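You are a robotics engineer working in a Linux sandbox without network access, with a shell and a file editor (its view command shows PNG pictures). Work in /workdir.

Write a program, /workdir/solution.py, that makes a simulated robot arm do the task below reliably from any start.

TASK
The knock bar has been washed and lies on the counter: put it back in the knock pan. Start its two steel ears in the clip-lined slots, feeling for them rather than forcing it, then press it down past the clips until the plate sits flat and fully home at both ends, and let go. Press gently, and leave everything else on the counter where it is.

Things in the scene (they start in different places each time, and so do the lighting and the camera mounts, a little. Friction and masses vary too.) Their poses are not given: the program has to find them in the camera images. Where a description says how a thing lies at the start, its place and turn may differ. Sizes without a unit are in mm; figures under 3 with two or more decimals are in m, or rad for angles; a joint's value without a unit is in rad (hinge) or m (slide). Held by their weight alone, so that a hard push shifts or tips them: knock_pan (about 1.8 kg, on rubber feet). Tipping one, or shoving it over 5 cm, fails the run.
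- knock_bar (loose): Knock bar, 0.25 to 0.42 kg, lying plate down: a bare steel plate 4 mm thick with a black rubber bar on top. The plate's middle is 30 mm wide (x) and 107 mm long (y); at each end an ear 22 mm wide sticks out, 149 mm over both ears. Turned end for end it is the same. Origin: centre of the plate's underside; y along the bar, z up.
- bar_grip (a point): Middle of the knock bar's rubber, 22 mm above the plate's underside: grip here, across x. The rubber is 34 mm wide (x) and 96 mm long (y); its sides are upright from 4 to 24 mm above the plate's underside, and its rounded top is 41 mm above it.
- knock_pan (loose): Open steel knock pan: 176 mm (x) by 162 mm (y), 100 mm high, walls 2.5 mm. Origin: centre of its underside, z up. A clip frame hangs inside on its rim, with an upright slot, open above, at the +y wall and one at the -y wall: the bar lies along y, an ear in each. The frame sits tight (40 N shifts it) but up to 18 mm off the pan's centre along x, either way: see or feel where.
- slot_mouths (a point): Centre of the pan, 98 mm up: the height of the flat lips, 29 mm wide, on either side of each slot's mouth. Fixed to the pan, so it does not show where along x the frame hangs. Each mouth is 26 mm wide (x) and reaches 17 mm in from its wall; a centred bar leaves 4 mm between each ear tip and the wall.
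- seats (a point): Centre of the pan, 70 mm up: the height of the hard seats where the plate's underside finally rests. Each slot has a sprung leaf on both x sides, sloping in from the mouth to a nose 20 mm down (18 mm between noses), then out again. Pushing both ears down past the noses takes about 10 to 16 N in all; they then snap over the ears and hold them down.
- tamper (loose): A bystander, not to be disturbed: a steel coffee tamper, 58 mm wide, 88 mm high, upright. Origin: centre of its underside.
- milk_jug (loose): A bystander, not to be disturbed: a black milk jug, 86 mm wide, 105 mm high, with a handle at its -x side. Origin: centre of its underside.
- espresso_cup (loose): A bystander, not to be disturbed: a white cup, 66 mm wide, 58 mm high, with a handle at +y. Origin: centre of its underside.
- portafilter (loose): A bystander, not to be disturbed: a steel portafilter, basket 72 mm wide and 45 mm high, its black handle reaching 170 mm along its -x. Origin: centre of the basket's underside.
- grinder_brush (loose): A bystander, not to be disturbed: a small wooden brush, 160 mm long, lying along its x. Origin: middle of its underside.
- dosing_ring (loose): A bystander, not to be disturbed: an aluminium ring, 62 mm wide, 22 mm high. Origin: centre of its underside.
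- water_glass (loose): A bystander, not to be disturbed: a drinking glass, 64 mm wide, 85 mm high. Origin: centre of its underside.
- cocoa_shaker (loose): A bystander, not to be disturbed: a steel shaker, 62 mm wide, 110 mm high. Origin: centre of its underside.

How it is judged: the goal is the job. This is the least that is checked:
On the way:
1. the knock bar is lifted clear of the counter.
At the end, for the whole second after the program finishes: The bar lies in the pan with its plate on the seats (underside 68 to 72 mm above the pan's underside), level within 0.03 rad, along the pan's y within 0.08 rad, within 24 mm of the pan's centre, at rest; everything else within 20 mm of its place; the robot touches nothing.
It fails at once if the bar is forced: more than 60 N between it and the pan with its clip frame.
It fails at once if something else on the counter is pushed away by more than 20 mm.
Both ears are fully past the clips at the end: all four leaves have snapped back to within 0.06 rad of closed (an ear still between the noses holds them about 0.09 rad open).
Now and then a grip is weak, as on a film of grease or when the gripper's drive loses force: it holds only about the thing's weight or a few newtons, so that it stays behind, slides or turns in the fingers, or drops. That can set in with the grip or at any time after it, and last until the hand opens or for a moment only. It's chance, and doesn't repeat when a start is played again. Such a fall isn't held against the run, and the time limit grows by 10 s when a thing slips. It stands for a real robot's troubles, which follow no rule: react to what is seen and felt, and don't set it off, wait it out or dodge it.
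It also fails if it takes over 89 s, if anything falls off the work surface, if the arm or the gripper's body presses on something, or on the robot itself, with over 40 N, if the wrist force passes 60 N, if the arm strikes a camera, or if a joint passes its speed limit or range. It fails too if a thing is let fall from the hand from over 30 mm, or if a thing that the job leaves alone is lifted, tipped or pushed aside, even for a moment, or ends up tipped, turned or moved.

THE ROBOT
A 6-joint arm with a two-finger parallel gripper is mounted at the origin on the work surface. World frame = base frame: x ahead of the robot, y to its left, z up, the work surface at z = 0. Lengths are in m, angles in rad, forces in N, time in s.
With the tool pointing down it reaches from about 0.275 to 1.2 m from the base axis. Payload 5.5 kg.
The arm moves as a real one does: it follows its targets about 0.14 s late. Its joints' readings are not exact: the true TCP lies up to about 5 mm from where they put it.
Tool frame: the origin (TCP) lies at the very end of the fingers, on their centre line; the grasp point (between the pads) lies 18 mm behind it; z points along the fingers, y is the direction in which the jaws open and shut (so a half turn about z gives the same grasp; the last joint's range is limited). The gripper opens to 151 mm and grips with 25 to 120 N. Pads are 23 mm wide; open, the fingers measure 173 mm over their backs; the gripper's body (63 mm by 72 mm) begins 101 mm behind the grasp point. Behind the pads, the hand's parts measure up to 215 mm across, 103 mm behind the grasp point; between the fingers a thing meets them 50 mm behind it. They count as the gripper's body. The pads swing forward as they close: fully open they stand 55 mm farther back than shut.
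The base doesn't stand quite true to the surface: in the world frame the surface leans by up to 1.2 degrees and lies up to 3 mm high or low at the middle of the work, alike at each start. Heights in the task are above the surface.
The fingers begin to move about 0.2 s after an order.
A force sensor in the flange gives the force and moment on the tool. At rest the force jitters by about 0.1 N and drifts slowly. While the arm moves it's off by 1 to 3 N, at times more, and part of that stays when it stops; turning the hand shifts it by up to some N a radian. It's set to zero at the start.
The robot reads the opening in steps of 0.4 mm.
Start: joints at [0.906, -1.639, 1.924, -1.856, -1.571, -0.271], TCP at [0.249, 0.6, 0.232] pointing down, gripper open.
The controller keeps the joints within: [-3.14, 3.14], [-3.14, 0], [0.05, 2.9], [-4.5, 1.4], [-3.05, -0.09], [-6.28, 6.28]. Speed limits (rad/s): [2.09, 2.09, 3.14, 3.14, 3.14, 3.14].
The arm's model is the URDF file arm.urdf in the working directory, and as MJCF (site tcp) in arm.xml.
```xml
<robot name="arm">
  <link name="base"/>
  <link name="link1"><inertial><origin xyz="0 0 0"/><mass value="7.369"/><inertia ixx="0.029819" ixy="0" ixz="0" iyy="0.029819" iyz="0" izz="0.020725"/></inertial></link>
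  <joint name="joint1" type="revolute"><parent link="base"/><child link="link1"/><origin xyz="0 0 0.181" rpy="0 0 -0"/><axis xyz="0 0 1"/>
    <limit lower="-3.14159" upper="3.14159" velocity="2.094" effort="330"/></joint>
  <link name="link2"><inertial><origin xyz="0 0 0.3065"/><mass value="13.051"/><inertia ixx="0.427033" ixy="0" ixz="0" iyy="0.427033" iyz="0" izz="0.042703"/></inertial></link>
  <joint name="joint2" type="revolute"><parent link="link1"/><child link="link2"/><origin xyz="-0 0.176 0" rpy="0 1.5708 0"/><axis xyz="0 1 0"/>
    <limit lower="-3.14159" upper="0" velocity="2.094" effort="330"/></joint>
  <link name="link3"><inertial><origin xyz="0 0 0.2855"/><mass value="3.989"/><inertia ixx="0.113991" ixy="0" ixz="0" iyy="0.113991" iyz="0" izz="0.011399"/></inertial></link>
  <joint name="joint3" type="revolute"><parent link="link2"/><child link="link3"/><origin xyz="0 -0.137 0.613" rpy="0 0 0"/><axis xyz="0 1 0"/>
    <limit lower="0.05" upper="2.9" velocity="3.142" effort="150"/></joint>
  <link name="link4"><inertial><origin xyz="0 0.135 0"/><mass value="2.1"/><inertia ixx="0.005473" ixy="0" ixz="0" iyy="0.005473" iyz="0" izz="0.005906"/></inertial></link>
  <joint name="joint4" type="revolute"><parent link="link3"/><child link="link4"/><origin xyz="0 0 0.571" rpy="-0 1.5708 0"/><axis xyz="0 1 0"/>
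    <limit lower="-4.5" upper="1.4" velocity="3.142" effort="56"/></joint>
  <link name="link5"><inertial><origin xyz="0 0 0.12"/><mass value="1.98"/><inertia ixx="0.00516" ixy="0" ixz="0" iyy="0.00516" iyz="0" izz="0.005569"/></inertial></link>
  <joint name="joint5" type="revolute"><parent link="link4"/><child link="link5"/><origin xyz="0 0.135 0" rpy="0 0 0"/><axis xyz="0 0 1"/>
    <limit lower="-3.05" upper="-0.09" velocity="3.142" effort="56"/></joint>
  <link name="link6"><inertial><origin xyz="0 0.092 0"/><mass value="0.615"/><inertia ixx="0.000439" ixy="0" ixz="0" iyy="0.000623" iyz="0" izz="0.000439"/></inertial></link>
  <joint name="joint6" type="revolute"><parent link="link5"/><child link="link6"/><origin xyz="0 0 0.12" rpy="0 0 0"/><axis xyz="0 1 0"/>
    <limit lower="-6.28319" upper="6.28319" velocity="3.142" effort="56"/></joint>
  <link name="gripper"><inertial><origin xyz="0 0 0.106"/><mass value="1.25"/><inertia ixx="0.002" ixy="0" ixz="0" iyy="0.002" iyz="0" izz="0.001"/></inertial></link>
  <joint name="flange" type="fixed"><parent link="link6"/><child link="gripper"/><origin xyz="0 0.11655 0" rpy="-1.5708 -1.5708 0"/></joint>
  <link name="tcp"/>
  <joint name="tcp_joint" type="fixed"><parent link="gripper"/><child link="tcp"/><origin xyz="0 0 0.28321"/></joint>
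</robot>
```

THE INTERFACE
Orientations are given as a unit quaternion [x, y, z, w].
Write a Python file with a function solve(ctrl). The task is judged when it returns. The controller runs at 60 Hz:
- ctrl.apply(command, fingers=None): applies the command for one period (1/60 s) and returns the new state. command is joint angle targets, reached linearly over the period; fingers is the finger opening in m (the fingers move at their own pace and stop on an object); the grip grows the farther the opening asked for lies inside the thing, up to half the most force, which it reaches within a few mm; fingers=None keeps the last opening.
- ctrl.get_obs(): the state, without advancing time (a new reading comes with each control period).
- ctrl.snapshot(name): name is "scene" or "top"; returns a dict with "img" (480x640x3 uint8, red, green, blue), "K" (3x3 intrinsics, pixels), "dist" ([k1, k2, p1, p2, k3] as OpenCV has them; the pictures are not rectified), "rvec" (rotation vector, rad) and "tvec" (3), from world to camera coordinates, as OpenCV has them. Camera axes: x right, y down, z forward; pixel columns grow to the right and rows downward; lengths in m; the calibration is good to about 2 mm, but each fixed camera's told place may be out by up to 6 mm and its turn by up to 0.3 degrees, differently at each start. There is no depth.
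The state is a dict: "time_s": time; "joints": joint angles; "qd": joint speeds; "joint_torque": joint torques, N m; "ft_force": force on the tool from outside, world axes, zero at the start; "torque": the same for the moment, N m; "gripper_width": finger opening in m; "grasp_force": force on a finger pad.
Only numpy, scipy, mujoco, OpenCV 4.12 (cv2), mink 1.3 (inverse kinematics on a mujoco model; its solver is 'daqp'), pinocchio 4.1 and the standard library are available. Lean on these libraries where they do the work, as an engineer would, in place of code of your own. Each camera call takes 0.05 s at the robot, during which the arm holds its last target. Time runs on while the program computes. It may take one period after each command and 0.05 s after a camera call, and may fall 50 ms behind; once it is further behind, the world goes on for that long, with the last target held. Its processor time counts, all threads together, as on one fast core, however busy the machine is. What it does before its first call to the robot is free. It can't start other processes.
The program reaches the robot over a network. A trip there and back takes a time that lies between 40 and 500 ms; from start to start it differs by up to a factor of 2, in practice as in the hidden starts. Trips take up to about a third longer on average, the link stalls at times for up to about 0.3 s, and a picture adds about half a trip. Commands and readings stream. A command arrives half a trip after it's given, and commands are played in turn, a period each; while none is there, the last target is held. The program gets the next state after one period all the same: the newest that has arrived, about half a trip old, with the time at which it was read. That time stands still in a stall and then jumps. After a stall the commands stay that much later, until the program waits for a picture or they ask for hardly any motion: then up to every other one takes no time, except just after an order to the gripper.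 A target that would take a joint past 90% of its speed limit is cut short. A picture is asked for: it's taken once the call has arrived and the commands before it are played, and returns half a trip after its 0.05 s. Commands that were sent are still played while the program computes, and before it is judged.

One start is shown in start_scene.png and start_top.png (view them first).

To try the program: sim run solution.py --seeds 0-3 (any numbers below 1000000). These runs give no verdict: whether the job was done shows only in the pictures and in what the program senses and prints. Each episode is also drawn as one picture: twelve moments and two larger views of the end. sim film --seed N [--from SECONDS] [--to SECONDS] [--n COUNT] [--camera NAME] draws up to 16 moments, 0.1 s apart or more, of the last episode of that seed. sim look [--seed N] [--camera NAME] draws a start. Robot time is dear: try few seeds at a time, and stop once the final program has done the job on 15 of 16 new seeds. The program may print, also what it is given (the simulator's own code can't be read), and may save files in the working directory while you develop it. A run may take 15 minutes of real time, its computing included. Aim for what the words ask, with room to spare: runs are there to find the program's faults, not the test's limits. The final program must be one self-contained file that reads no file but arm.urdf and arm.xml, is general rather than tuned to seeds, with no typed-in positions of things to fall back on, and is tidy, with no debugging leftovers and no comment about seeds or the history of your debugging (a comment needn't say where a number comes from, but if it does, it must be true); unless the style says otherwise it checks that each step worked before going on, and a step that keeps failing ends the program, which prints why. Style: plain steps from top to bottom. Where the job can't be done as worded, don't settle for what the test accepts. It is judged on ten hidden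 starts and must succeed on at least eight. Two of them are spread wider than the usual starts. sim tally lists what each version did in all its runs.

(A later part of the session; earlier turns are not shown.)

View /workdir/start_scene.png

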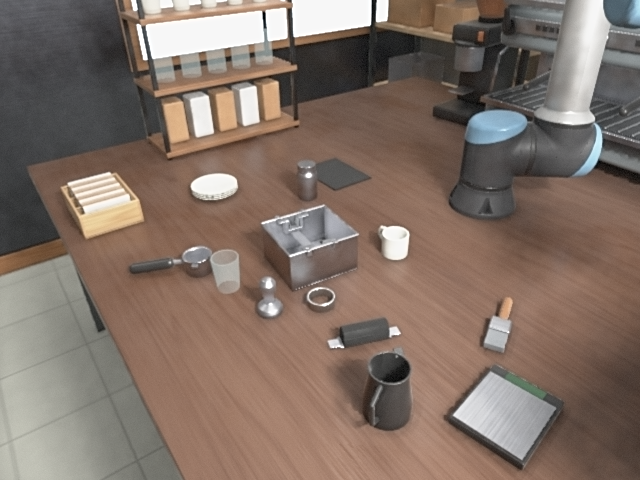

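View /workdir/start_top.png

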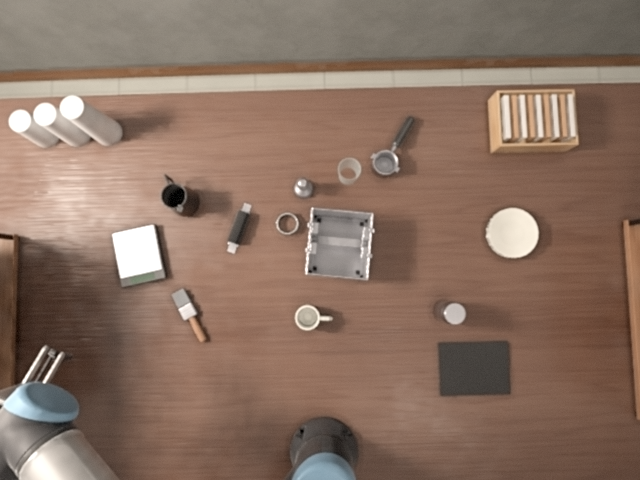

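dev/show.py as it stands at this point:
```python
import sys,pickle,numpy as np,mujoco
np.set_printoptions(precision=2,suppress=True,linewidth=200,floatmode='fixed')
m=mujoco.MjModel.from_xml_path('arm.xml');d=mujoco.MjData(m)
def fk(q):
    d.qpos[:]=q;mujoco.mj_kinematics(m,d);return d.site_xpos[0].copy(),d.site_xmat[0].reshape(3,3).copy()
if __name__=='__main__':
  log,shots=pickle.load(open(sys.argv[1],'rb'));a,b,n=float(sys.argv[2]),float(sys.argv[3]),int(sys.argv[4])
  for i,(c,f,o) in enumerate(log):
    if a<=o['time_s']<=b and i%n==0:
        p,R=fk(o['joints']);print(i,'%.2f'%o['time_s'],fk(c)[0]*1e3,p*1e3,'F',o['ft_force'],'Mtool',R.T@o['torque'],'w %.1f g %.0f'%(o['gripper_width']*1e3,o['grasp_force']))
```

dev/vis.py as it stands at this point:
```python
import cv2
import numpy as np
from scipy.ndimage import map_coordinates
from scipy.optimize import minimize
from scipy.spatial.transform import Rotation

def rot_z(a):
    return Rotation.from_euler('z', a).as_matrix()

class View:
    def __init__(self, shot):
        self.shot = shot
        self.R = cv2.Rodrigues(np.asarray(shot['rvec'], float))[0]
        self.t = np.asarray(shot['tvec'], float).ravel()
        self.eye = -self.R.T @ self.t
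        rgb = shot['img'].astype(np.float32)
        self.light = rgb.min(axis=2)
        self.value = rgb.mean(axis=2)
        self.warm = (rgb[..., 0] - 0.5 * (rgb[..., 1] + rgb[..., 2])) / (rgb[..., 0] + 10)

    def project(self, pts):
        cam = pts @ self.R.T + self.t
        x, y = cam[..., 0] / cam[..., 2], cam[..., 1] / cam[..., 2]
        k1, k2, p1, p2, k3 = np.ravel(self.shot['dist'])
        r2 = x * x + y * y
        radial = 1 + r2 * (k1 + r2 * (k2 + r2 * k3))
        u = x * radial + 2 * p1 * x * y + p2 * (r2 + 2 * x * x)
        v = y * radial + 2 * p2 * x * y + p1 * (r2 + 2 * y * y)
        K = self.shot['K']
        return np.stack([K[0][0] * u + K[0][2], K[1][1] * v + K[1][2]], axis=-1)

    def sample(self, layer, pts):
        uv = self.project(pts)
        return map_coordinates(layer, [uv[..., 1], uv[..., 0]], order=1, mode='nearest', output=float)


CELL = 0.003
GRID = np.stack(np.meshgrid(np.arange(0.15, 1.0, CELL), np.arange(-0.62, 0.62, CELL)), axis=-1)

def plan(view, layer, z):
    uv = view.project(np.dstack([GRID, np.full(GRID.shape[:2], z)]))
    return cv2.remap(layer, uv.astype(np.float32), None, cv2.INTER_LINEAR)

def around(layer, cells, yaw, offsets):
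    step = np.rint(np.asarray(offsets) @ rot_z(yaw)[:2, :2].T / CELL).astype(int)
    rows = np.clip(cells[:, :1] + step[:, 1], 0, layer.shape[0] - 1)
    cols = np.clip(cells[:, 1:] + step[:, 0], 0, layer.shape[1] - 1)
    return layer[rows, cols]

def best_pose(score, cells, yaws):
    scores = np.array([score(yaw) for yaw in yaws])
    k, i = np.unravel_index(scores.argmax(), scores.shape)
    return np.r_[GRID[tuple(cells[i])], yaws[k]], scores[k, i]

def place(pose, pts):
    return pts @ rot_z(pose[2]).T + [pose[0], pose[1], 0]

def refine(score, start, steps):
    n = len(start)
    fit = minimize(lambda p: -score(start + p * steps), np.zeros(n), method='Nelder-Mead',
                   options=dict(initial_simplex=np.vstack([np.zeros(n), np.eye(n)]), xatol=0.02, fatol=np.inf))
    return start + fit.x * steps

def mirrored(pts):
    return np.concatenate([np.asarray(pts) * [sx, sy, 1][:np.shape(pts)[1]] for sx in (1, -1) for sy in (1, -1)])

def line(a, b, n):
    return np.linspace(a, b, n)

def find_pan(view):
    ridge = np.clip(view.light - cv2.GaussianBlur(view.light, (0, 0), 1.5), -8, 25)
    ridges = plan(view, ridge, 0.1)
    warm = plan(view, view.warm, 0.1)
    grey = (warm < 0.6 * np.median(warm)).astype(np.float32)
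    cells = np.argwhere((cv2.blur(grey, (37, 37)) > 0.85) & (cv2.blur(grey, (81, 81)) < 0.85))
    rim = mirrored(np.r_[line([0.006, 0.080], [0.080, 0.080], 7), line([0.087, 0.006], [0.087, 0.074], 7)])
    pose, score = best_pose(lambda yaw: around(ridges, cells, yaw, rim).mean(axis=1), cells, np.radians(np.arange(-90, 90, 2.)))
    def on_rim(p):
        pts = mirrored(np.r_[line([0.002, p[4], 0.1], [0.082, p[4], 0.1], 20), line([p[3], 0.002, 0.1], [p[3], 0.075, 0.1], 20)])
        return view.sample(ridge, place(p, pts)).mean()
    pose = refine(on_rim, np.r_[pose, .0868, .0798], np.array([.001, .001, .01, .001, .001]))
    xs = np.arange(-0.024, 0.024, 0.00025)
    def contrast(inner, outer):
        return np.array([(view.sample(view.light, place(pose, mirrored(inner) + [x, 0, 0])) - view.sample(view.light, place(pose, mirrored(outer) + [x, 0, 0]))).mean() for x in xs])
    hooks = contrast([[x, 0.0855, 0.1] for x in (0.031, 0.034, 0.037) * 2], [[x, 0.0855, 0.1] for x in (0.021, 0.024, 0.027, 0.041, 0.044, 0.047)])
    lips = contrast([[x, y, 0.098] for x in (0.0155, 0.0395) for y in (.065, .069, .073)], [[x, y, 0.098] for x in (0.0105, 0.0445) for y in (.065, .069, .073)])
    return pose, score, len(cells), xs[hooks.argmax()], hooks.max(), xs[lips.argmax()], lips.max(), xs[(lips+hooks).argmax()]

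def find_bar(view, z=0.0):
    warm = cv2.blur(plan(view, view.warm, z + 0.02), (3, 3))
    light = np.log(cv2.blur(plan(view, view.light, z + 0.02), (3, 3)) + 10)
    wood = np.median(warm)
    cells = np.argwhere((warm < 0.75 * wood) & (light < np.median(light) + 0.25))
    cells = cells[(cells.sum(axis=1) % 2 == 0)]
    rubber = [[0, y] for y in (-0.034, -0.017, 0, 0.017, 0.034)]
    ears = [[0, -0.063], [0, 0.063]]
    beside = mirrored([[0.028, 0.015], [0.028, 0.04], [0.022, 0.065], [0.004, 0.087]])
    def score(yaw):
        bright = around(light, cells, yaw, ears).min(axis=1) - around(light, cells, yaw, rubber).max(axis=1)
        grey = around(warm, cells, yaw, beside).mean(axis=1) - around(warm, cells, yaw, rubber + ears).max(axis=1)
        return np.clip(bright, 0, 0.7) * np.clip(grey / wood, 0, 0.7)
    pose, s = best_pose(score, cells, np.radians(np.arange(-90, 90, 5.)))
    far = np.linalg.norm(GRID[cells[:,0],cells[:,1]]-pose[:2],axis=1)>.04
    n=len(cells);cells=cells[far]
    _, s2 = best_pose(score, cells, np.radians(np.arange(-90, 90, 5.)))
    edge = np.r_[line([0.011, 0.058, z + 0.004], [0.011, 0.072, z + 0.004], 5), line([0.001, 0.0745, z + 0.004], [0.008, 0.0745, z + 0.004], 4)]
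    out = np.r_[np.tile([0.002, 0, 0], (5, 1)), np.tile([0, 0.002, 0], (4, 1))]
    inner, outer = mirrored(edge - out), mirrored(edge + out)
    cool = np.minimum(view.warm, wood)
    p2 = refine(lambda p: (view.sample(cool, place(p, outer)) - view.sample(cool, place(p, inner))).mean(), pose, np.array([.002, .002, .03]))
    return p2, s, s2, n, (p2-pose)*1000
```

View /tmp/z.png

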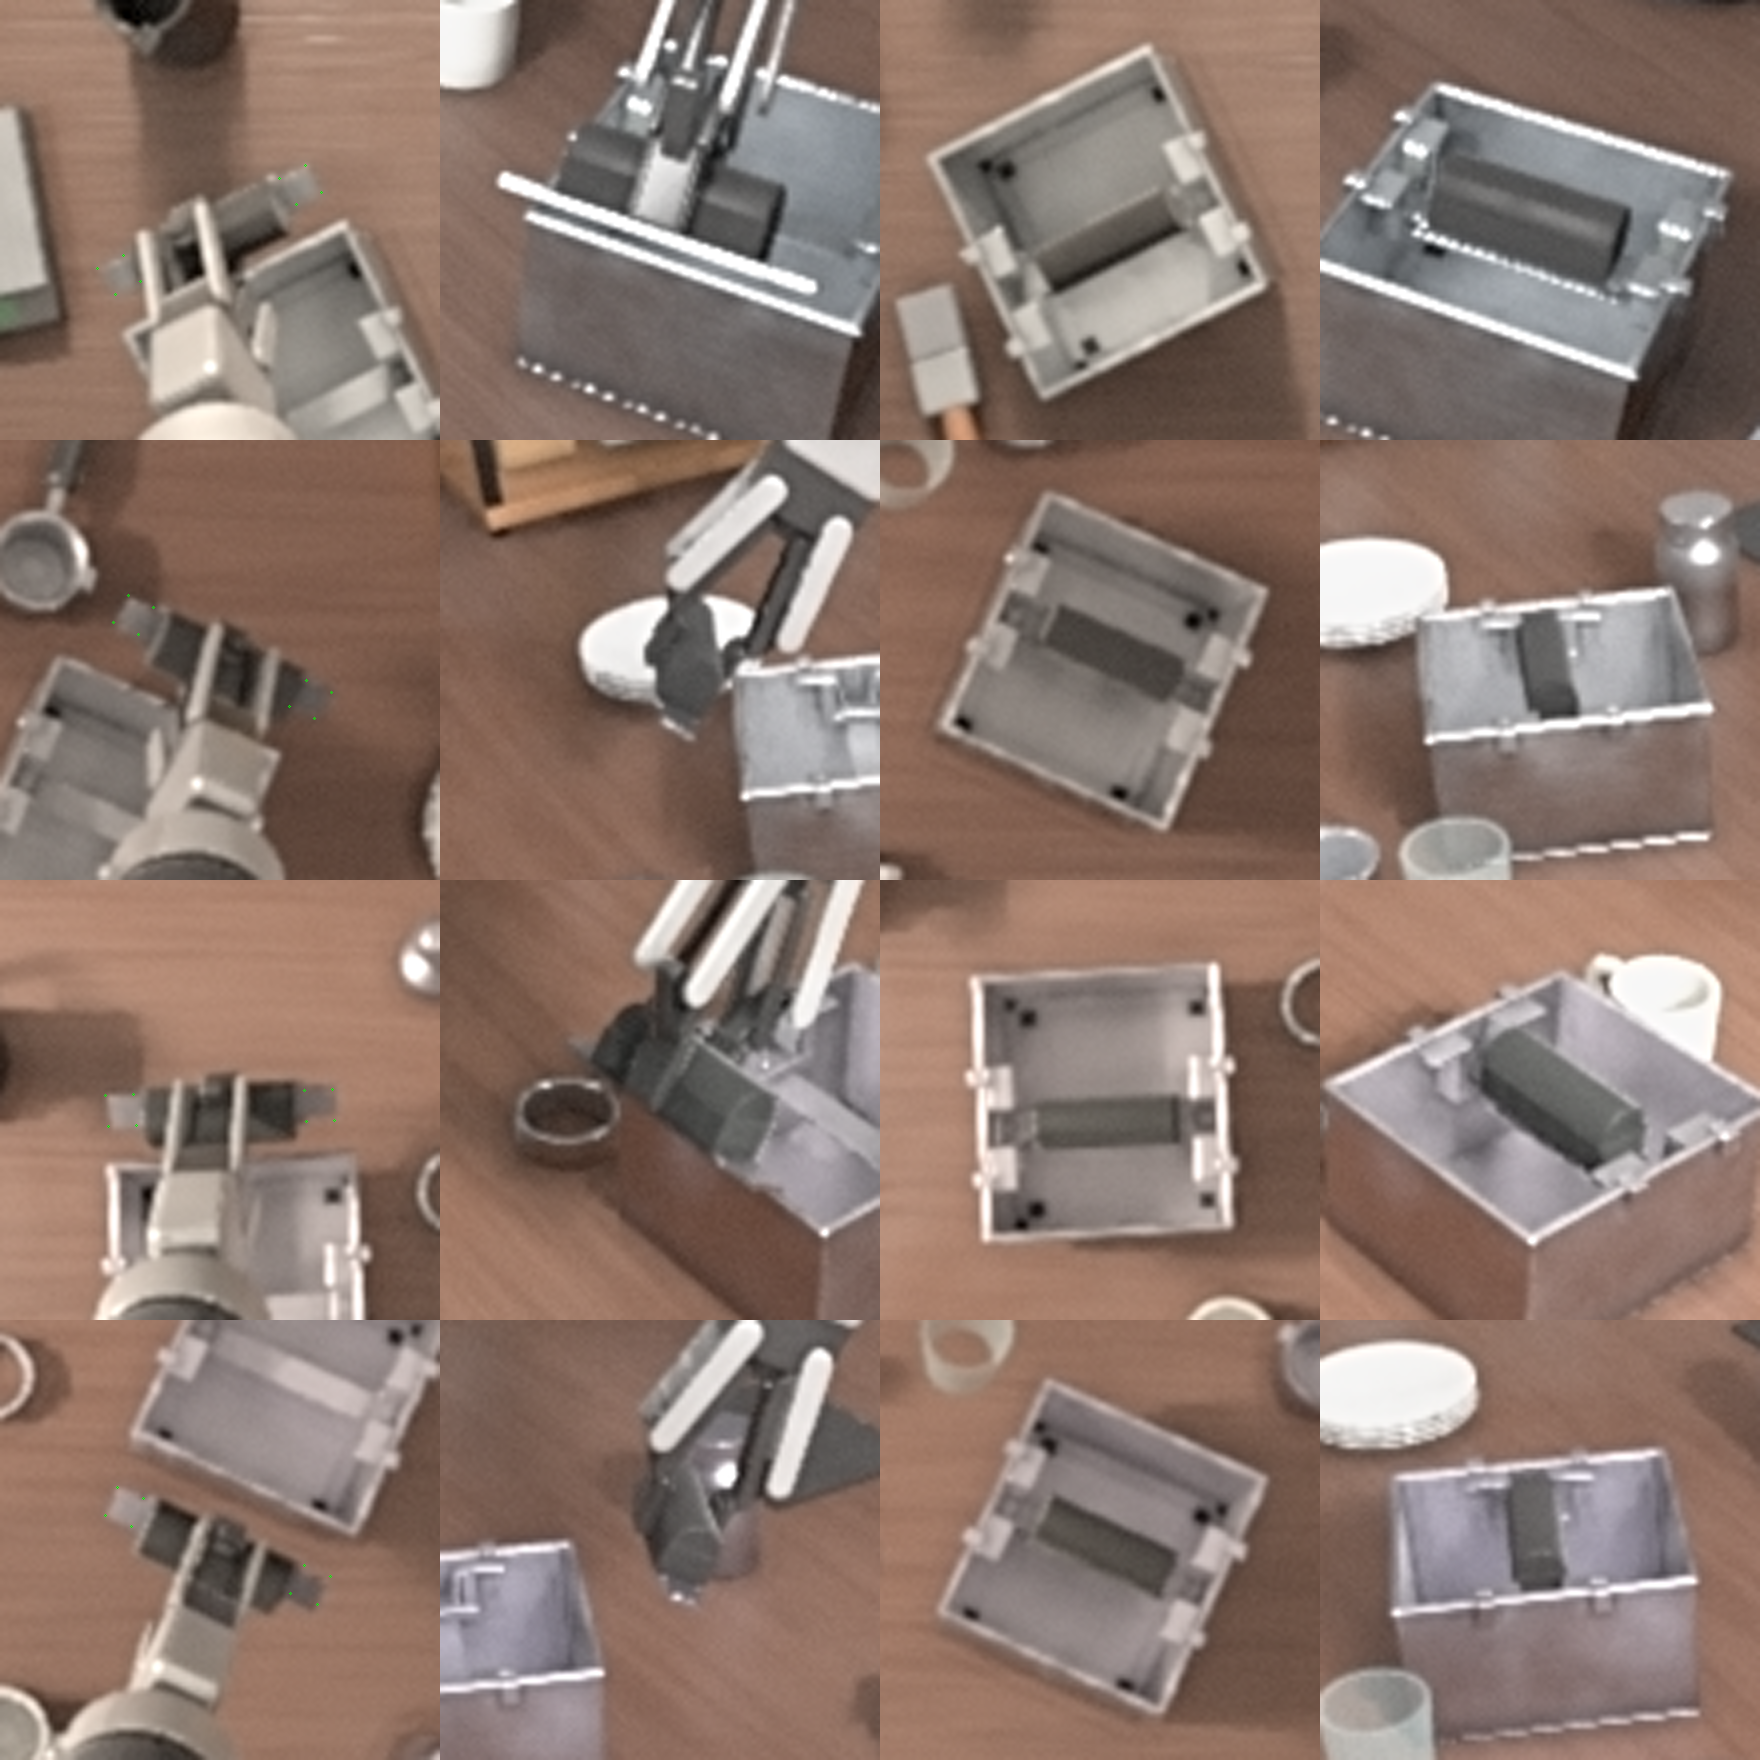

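```bash
cd /workdir; python3 - <<'E'
import pickle,cv2,numpy as np,glob,sys
sys.path.insert(0,'dev')
from vis import *
from show import fk
rows=[]
for f,k in zip(['215772304','215780161','215764138','215807057'],['0.4329','0.5954','0.5375','0.6499']):
    log,shots=pickle.load(open(f'data/run_{f}.pkl','rb'));p,R,q,pan,off,h=pickle.load(open(f'data/s_{k}.pkl','rb'))
    F=np.array([o['ft_force'] for _,_,o in log]);T=np.array([o['time_s'] for _,_,o in log]);m=(T>8)&(T<12.2);print('touch peak',np.linalg.norm(F[m]-F[m][0],axis=1).max())
    v=View(shots[2][2]);x,y=np.meshgrid(np.arange(-.04,.04,.0003),np.arange(-.1,.1,.0003))
    P=np.dstack([x,y,0*x+.002])@R.T+p+[q[0],q[1],0];uv=v.project(P).astype(np.float32)
    a=cv2.remap(shots[2][2]['img'][...,::-1],uv,None,cv2.INTER_CUBIC);w=cv2.remap(v.warm,uv,None,cv2.INTER_CUBIC)
    w=cv2.cvtColor(np.clip(w*600+30,0,255).astype(np.uint8),cv2.COLOR_GRAY2BGR)
    for im in(a,w): cv2.rectangle(im,(97,85),(170,582),(0,255,0))
    rows.append(np.vstack([a,w]))
    pp,RR=fk(shots[2][3]['joints']);print(pp-p-R[:,2]*h)
cv2.imwrite('/tmp/z.png',np.hstack(rows))
E
```

View /tmp/z.png

```text
touch peak 28.915263647742805
[-0.00 -0.00 -0.00]
touch peak 21.62119216327198
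[-0.00  0.00 -0.00]
touch peak 38.25203698898336
[-0.00  0.00 -0.00]
touch peak 29.672654096390666
[-0.00  0.00 -0.00]
```

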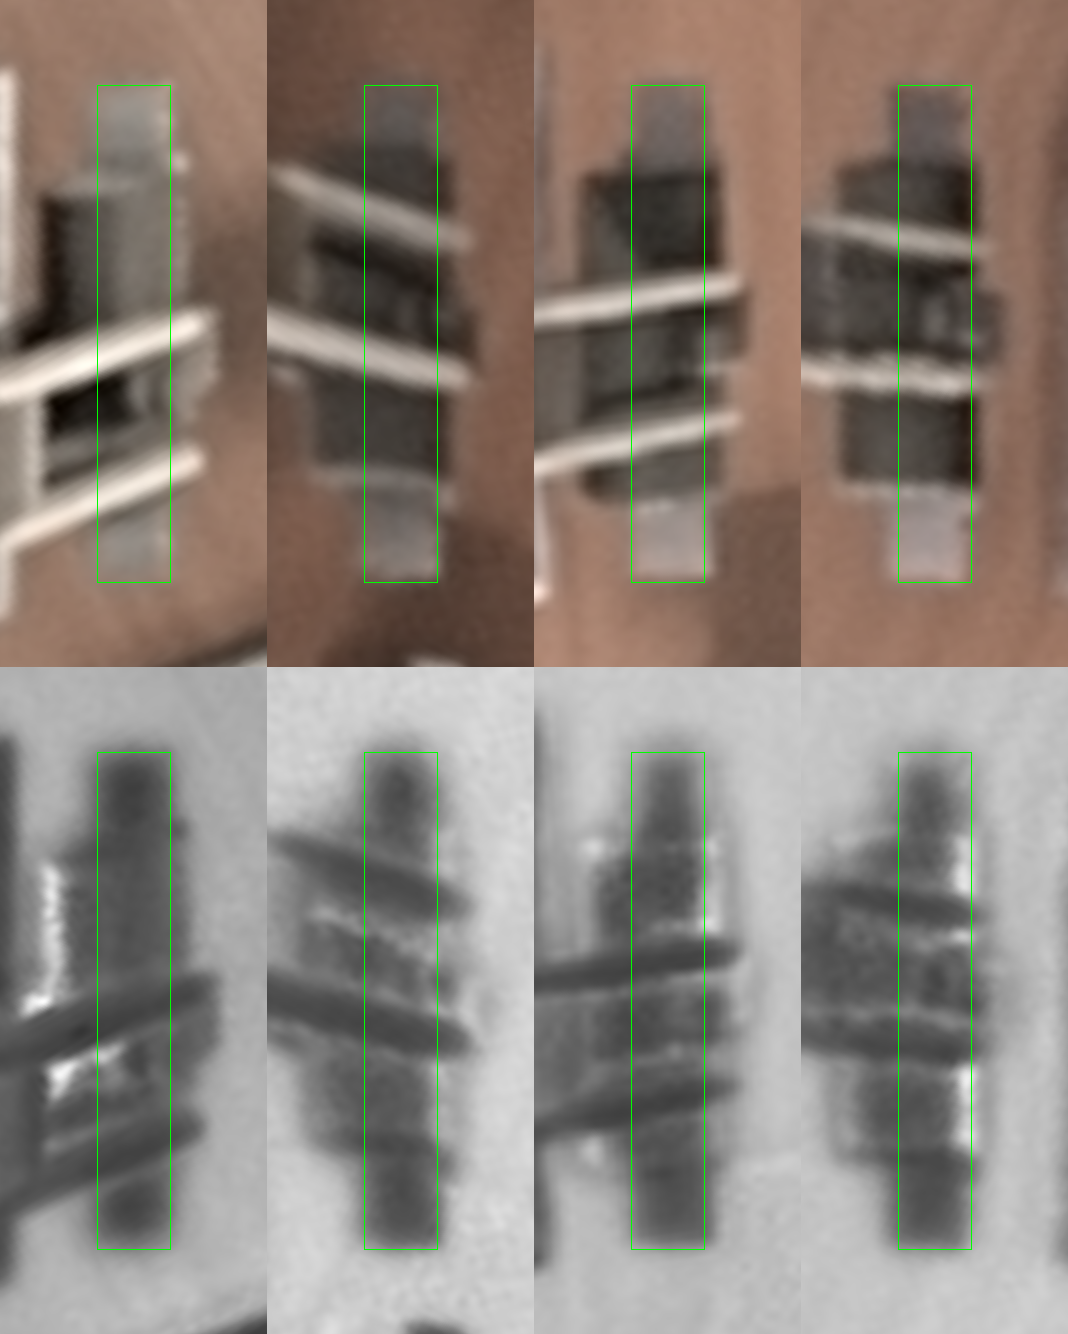

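```bash
cd /workdir; cat > solution.py <<'E'
"""Put the knock bar back into the clips of the knock pan.

Look, pick the bar up, show it to the cameras beside the pan (which cancels the
errors of cameras, arm and grip), feel for the slots, press it home, let go, look again.
"""
from collections import namedtuple

import cv2
import mink
import mujoco
import numpy as np
from scipy.ndimage import map_coordinates
from scipy.optimize import minimize
from scipy.spatial.transform import Rotation

# Sizes of the things, m. A bar's position is that of the middle of its underside.
RIM_X, RIM_Y, RIM_Z = 0.0878, 0.081, 0.100
LIP_Z, SEAT_Z = 0.098, 0.070
EAR_X, EAR_Y, PLATE = 0.011, 0.0745, 0.004
RUBBER_X, RUBBER_Y, RUBBER_TOP = 0.017, 0.048, 0.041

# The hand.
DT = 1 / 60
UP = np.array([0.0, 0.0, 1.0])
OPEN, SHUT = 0.062, 0.020   # openings to go round the rubber and to grip it
OPEN_TIPS = 0.006           # how far the fingertips stand behind the TCP at OPEN
GRIP_Z = 0.004              # the TCP's height above the bar's underside
MOMENT_ARM = 0.400          # moments are read about a point this far behind the TCP
ARM_STIFFNESS = 15000.0     # N/m, at least, as the joint readings show it
TRAVEL_Z, CARRY_Z = 0.20, 0.14
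ATTEMPTS, TIME_LIMIT = 5, 89.0


class StepFailed(Exception):
    """A step did not work; the text says why."""


# ---------------------------------------------------------------- geometry

def rot(axis, angle):
    return Rotation.from_euler(axis, angle).as_matrix()


def place(pose, points):
    """Points of a thing that lies at pose = (x, y, yaw), in the world."""
    c, s = np.cos(pose[2]), np.sin(pose[2])
    return np.asarray(points) @ [[c, s, 0], [-s, c, 0], [0, 0, 1]] + [pose[0], pose[1], 0]


def mirrored(points):
    """Points of one quadrant, repeated in all four."""
    points = np.asarray(points)
    return np.concatenate([points * [sx, sy, 1][:points.shape[1]] for sx in (1, -1) for sy in (1, -1)])


def shifts(reach, step):
    """Poses (x, y, 0) on a square grid."""
    span = np.arange(-reach, reach + step / 2, step)
    return np.array([[x, y, 0] for x in span for y in span])


def refine(score, start, steps):
    """The nearest maximum of score; steps gives each parameter's scale."""
    n = len(start)
    fit = minimize(lambda p: -score(start + p * steps), np.zeros(n), method="Nelder-Mead",
                   options=dict(initial_simplex=np.vstack([np.zeros(n), np.eye(n)]),
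                                xatol=0.05, fatol=np.inf))
    return start + fit.x * steps


# ------------------------------------------------------------------ vision

CELL = 0.003
GRID = np.stack(np.meshgrid(np.arange(0.15, 1.0, CELL), np.arange(-0.62, 0.62, CELL)), axis=-1)
RIM = mirrored(np.r_[np.linspace([0.003, RIM_Y, RIM_Z], [RIM_X - 0.006, RIM_Y, RIM_Z], 14),
                     np.linspace([RIM_X, 0.003, RIM_Z], [RIM_X, RIM_Y - 0.006, RIM_Z], 14)])
RUBBER = mirrored([[RUBBER_X, RUBBER_Y, PLATE]] + [
    [RUBBER_X * np.cos(a), RUBBER_Y, RUBBER_TOP - RUBBER_X * (1 - np.sin(a))]
    for a in np.linspace(0, np.pi / 2, 6)])

# pose: in the top camera's world; scene_pose: in the scene camera's; slot_x: the frame's offset.
Pan = namedtuple("Pan", "pose scene_pose slot_x")


class View:
    """One picture, split into the layers that tell steel, rubber and wood apart."""

    def __init__(self, shot):
        self.K, self.dist = np.array(shot["K"], float), np.ravel(shot["dist"])
        self.R = cv2.Rodrigues(np.array(shot["rvec"], float))[0]
        self.t = np.ravel(shot["tvec"])
        self.eye = -self.R.T @ self.t
        self.rgb = red, green, blue = cv2.split(np.asarray(shot["img"], np.float32))
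        self.light = np.minimum(np.minimum(red, green), blue)
        self.warm = (red - (green + blue) / 2) / (red + 10)   # high on wood, low on anything grey
        self.ridge = np.clip(self.light - cv2.GaussianBlur(self.light, (0, 0), 1.5), -8, 25)
        self.wood = float(np.median(self.sample(self.warm, place((0.55, 0, 0), shifts(0.3, 0.02)))))

    def project(self, points):
        cam = points @ self.R.T + self.t
        x, y = cam[..., 0] / cam[..., 2], cam[..., 1] / cam[..., 2]
        k1, k2, p1, p2, k3 = self.dist
        r2 = x * x + y * y
        radial = 1 + r2 * (k1 + r2 * (k2 + r2 * k3))
        u = x * radial + 2 * p1 * x * y + p2 * (r2 + 2 * x * x)
        v = y * radial + 2 * p2 * x * y + p1 * (r2 + 2 * y * y)
        return np.stack([u, v], axis=-1) * np.diag(self.K)[:2] + self.K[:2, 2]

    @staticmethod
    def pixels(layer, uv):
        return map_coordinates(layer, [uv[..., 1], uv[..., 0]], output=float, order=1, mode="nearest")

    def sample(self, layer, points):
        return self.pixels(layer, self.project(points))

    def plans(self, z, *layers):
        """The layers as seen from straight above, on GRID at height z."""
        uv = self.project(np.dstack([GRID, np.full(GRID.shape[:2], z)])).astype(np.float32)
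        return [cv2.remap(layer, uv, None, cv2.INTER_LINEAR) for layer in layers]


def around(plan, cells, yaw, offsets):
    """For each grid cell, the plan's values at the offsets, turned by yaw."""
    step = np.rint(np.asarray(offsets)[:, :2] @ rot("z", yaw)[:2, :2].T / CELL).astype(int)
    index = (cells[:, 0] * plan.shape[1] + cells[:, 1])[:, None] + step[:, 1] * plan.shape[1] + step[:, 0]
    return plan.take(index, mode="clip")


def best_pose(score, cells, yaw_step):
    """The (x, y, yaw) that scores highest among the cells, and its score."""
    if len(cells) == 0:
        return None, 0.0
    yaws = np.radians(np.arange(-90, 90, yaw_step))
    scores = np.array([score(yaw) for yaw in yaws])
    k, i = np.unravel_index(scores.argmax(), scores.shape)
    return np.r_[GRID[tuple(cells[i])], yaws[k]], scores[k, i]


def fit_rim(view, pose, reach):
    def on_rim(p):
        return view.sample(view.ridge, place(p, RIM)).mean()
    return refine(on_rim, max(pose + shifts(reach, 0.003), key=on_rim), np.array([0.001, 0.001, 0.01]))


def find_pan(top, scene):
    """The pan is a thin bright rectangle round a grey patch; the frame shows by its hooks and lips."""
    ridge, warm = top.plans(RIM_Z, top.ridge, top.warm)
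    grey = (warm < 0.7 * top.wood).astype(np.float32)
    cells = np.argwhere((cv2.blur(grey, (37, 37)) > 0.8) & (cv2.blur(grey, (81, 81)) < 0.9))
    pose, score = best_pose(lambda yaw: around(ridge, cells, yaw, RIM[::2]).mean(axis=1), cells, 2)
    if score < 6:
        raise StepFailed("the pan is not to be seen")
    pose = fit_rim(top, pose, 0.003)

    hook_y, lip_ys = RIM_Y + 0.0045, (0.065, 0.069, 0.073)
    bright = mirrored([[x, hook_y, RIM_Z] for x in (0.031, 0.034, 0.037) * 2]
                      + [[x, y, LIP_Z] for x in (0.0155, 0.0395) for y in lip_ys])
    dim = mirrored([[x, hook_y, RIM_Z] for x in (0.021, 0.024, 0.027, 0.041, 0.044, 0.047)]
                   + [[x, y, LIP_Z] for x in (0.0105, 0.0445) for y in lip_ys])
    offsets = np.arange(-0.024, 0.024, 0.00025)
    moved = offsets[:, None, None] * [1, 0, 0]
    contrast = (top.sample(top.light, place(pose, bright + moved))
                - top.sample(top.light, place(pose, dim + moved))).mean(axis=1)
    if contrast.max() < 12:
        raise StepFailed("the clip frame is not to be seen")
    return Pan(pose, fit_rim(scene, pose, 0.03), offsets[contrast.argmax()])


def ear_edges(margin):
    """Points just inside and just outside the sides and tips of the ears, one row an edge."""
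    side = np.linspace([EAR_X, 0.060, PLATE / 2], [EAR_X, EAR_Y - 0.003, PLATE / 2], 5)
    tip = np.linspace([0.0, EAR_Y, PLATE / 2], [EAR_X - 0.003, EAR_Y, PLATE / 2], 5)
    return [mirrored(np.r_[side + [m, 0, 0], tip + [0, m, 0]]).reshape(8, 5, 3) for m in (-margin, margin)]


def ear_greyness(view, to_world):
    """How much greyer than its surroundings the less clear of the two ears is; 1 is steel on wood."""
    inside, outside = (np.minimum(view.sample(view.warm, to_world(p)), view.wood) for p in WIDE_EDGES)
    return (outside - inside).reshape(2, 2, -1).mean(axis=(0, 2)).min() / view.wood


def ear_sharpness(view, to_world):
    """How strong a step of colour lies along the ears' edges."""
    uv = view.project(to_world(NARROW_EDGES))
    inside, outside = np.stack([view.pixels(layer, uv).mean(axis=-1) for layer in view.rgb], axis=-1)
    return np.sqrt(np.linalg.norm(outside - inside, axis=-1)).mean()


WIDE_EDGES, NARROW_EDGES = ear_edges(0.004), np.array(ear_edges(0.0015))


def find_bar_on_counter(top):
    """The bar is a dark grey strip between two bright ears, with wood round it. None if there is none."""
    warm, light = (cv2.blur(plan, (3, 3)) for plan in top.plans(0.02, top.warm, top.light))
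    light = np.log(light + 10)
    cells = np.argwhere((warm < 0.75 * top.wood) & (light < np.median(light) + 0.35))
    cells = cells[cells.sum(axis=1) % 2 == 0]
    rubber = [[0, y] for y in np.linspace(-0.034, 0.034, 5)]
    ears = [[0, -0.063], [0, 0.063]]
    beside = mirrored([[0.028, 0.015], [0.028, 0.04], [0.022, 0.065], [0.004, 0.087]])

    def score(yaw):
        bright = around(light, cells, yaw, ears).min(axis=1) - around(light, cells, yaw, rubber).max(axis=1)
        grey = around(warm, cells, yaw, beside).mean(axis=1) - around(warm, cells, yaw, rubber + ears).max(axis=1)
        return np.clip(bright, 0, 0.7) * np.clip(grey / top.wood, 0, 0.7)

    pose, found = best_pose(score, cells, 5)
    if found < 0.12:
        return None
    pose = refine(lambda p: ear_greyness(top, lambda e: place(p, e)), pose, np.array([0.002, 0.002, 0.03]))
    return refine(lambda p: ear_sharpness(top, lambda e: place(p, e)), pose, np.array([0.001, 0.001, 0.01]))


def find_held_bar(top, position, turn):
    """How far the top camera sees the held bar from where the arm puts it. None if it is not there."""
    def to_world(shift):
        return lambda e: e @ turn.T + position + [shift[0], shift[1], 0]
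    shift = max(shifts(0.024, 0.003), key=lambda s: ear_greyness(top, to_world(s)))[:2]
    shift = refine(lambda s: ear_greyness(top, to_world(s)), shift, np.full(2, 0.002))
    if ear_greyness(top, to_world(shift)) < 0.15:
        return None
    return np.r_[refine(lambda s: ear_sharpness(top, to_world(s)), shift, np.full(2, 0.0007)), 0]


def rubber_outline(view, pan_pose, bar):
    """How well a dark outline fits the rubber of a bar at (x, y, z, yaw, pitch) in the pan's frame."""
    turn = Rotation.from_euler("xz", [bar[4], bar[3]]).as_matrix()
    uv = view.project(place(pan_pose, RUBBER @ turn.T + bar[:3]))
    hull = uv[cv2.convexHull(uv.astype(np.float32), returnPoints=False).ravel()]
    hull = np.vstack([hull, hull[:1]])
    way = np.r_[0, np.linalg.norm(np.diff(hull, axis=0), axis=1).cumsum()]
    points = np.stack([np.interp(np.linspace(0, way[-1], 81), way, c) for c in hull.T], axis=1)
    normal = np.diff(points, axis=0)[:, ::-1] * [1, -1]
    normal /= np.linalg.norm(normal, axis=1, keepdims=True)
    middle = (points[1:] + points[:-1]) / 2
    outside, inside = view.pixels(view.light, middle + np.multiply.outer([1.2, -1.2], normal)) + 10
    return np.clip(np.log(outside / inside), -0.3, 0.6).mean()


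def fit_height(scene, pan, bar, heights, ray=UP):
    """Slide the bar along the ray and pitch it until its rubber fits the scene picture."""
    def moved(p):
        return np.r_[bar[:3] + ray / ray[2] * (p[0] - bar[2]), bar[3], p[1]]

    def score(p):
        return rubber_outline(scene, pan.scene_pose, moved(p))
    start = max((np.array([z, pitch]) for z in heights for pitch in np.linspace(-0.24, 0.24, 7)), key=score)
    return moved(refine(score, start, np.array([0.001, 0.02])))


def find_bar_in_pan(top, scene, pan):
    """(x, y, z, yaw, pitch) in the pan's frame of a bar that lies in or on it. None if there is none."""
    light, warm = (cv2.blur(plan, (3, 3)) for plan in top.plans(RIM_Z, top.light, top.warm))
    light = np.log(light + 10) + np.clip(warm / top.wood - 0.7, 0, 1)
    cells = np.argwhere(np.linalg.norm(GRID - pan.pose[:2], axis=-1) < 0.075)
    rubber = mirrored([[0.008, y] for y in (0.006, 0.022, 0.038)])
    beside = mirrored([[0.026, 0.012], [0.026, 0.036], [0.005, 0.058]])
    pose, found = best_pose(lambda yaw: around(light, cells, yaw, beside).mean(axis=1)
                            - around(light, cells, yaw, rubber).max(axis=1), cells, 5)
    if found < 0.2:
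        return None
    x, y, _ = rot("z", -pan.pose[2]) @ (pose - pan.pose)
    yaw = (pose[2] - pan.pose[2] + np.pi / 2) % np.pi - np.pi / 2
    z = RIM_Z - RUBBER_TOP / 2
    x, y, yaw = refine(lambda p: rubber_outline(top, pan.pose, np.array([p[0], p[1], z, p[2], 0])),
                       np.array([x, y, yaw]), np.array([0.002, 0.002, 0.03]))
    ray = rot("z", -pan.pose[2]) @ (top.eye - place(pan.pose, [x, y, z]))
    return fit_height(scene, pan, np.array([x, y, z, yaw, 0]), np.arange(0.04, 0.115, 0.003), ray)
E
cat > dev/v3.py <<'E'
import sys;sys.path.insert(0,'.')
from solution import *
import pickle,glob,time
np.set_printoptions(precision=4,suppress=True,linewidth=200)
for f in sorted(glob.glob('data/cap*')):
    d=pickle.load(open(f,'rb'));t=time.process_time();top,scene=View(d['top']),View(d['scene']);pan=find_pan(top,scene);t1=time.process_time()
    print(pan.pose,(pan.scene_pose-pan.pose)*1e3,round(pan.slot_x,4),find_bar_on_counter(top),find_bar_in_pan(top,scene,pan),round(t1-t,2),round(time.process_time()-t1,2))
for f,k in zip(['215772304','215780161','215764138','215807057'],['0.4329','0.5954','0.5375','0.6499']):
    log,shots=pickle.load(open(f'data/run_{f}.pkl','rb'));p,R,q,_,off,h=pickle.load(open(f'data/s_{k}.pkl','rb'))
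    V=[View(s[2]) for s in shots];pan=find_pan(V[0],V[1]);s=find_held_bar(V[2],p,R)
    print('sight diff',rot('z',-pan.pose[2])@(s-[q[0],q[1],0])*1e3,ear_greyness(V[2],lambda e:e@R.T+p+s))
    pan2=find_pan(V[4],V[5]);t=time.process_time();b=find_bar_in_pan(V[4],V[5],pan2);print((pan2.pose-pan.pose)*1e3,pan.slot_x,pan2.slot_x,b,time.process_time()-t,find_bar_on_counter(V[4]))
log,shots=pickle.load(open('data/run_215432438.pkl','rb'));V=[View(s[2]) for s in shots];pan=find_pan(V[0],V[1])
for i in(3,9):print(fit_height(V[i],pan,np.array([pan.slot_x-.0015,.0083,.13,0,0]),np.arange(.08,.15,.003)))
E
python3 dev/v3.py
```

```text
[0.4329 0.2649 0.4418] [15.0395 -0.3372  1.6112] -0.0162 [ 0.5988 -0.1003 -1.3584] [ 0.0318  0.0416  0.1035 -1.2667 -0.2214] 0.28 0.5
[ 0.5953 -0.2327 -0.4131] [-2.3214 18.8329 14.4537] 0.0055 [ 0.5957  0.1998 -1.3068] None 0.29 0.18
[0.5375 0.1317 0.0794] [ 2.3839  8.0336 -0.057 ] -0.0142 [ 0.4715 -0.2205  0.4169] None 0.18 0.2
[ 0.4548 -0.2181 -0.4896] [-12.4705  -2.6219  -2.9065] 0.0153 [ 0.657   0.1188 -0.9097] None 0.17 0.17
[ 0.6498 -0.1792 -0.4235] [ 2.5263 -1.9237 19.0434] 0.002 [ 0.5097  0.2371 -0.0858] None 0.26 0.21
[ 0.5975 -0.0905 -0.1212] [ 6.581   3.9171 -8.8283] -0.0135 [0.5616 0.0793 0.7875] None 0.26 0.17
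[ 0.5675  0.1497 -0.2184] [ 2.7153 -2.3182  2.8055] 0.0183 [ 0.4289 -0.06    0.0487] None 0.24 0.25
[ 0.4656  0.1339 -0.2731] [-1.236   8.6794 -8.1876] -0.0015 [ 0.535  -0.0715 -0.2554] None 0.26 0.23
sight diff [0.4046 0.2249 0.    ] 0.3812170003932375
[ 0.0007 -0.0166  0.9243] -0.016249999999999994 -0.016249999999999994 [-0.0161 -0.0016  0.0678  0.0046 -0.0199] 0.25765075999999976 None
sight diff [ 0.2861 -0.8935  0.    ] 0.32668381931931184
[-0.0249  0.0798  0.135 ] 0.005500000000000026 0.005750000000000026 [ 0.0059 -0.0002  0.0742  0.0098  0.1332] 0.2631542600000003 None
sight diff [ 1.5223 -1.5715  0.    ] 0.23820620590473357
[-0.0205  0.2059  2.5395] -0.014249999999999992 -0.013999999999999992 [-0.0137 -0.0049  0.0659 -0.0098 -0.0031] 0.2342308699999993 None
sight diff [-2.061  -0.0196  0.    ] 0.20383085036550813
[-2.4134  1.1769 -5.0206] 0.0020000000000000226 0.0017500000000000224 [ 0.006  -0.0042  0.0518  0.0041  0.4615] 0.20700175999999892 None
[-0.0177  0.0083  0.1285  0.      0.0153]
[-0.0177  0.0083  0.0954  0.      0.0579]
```

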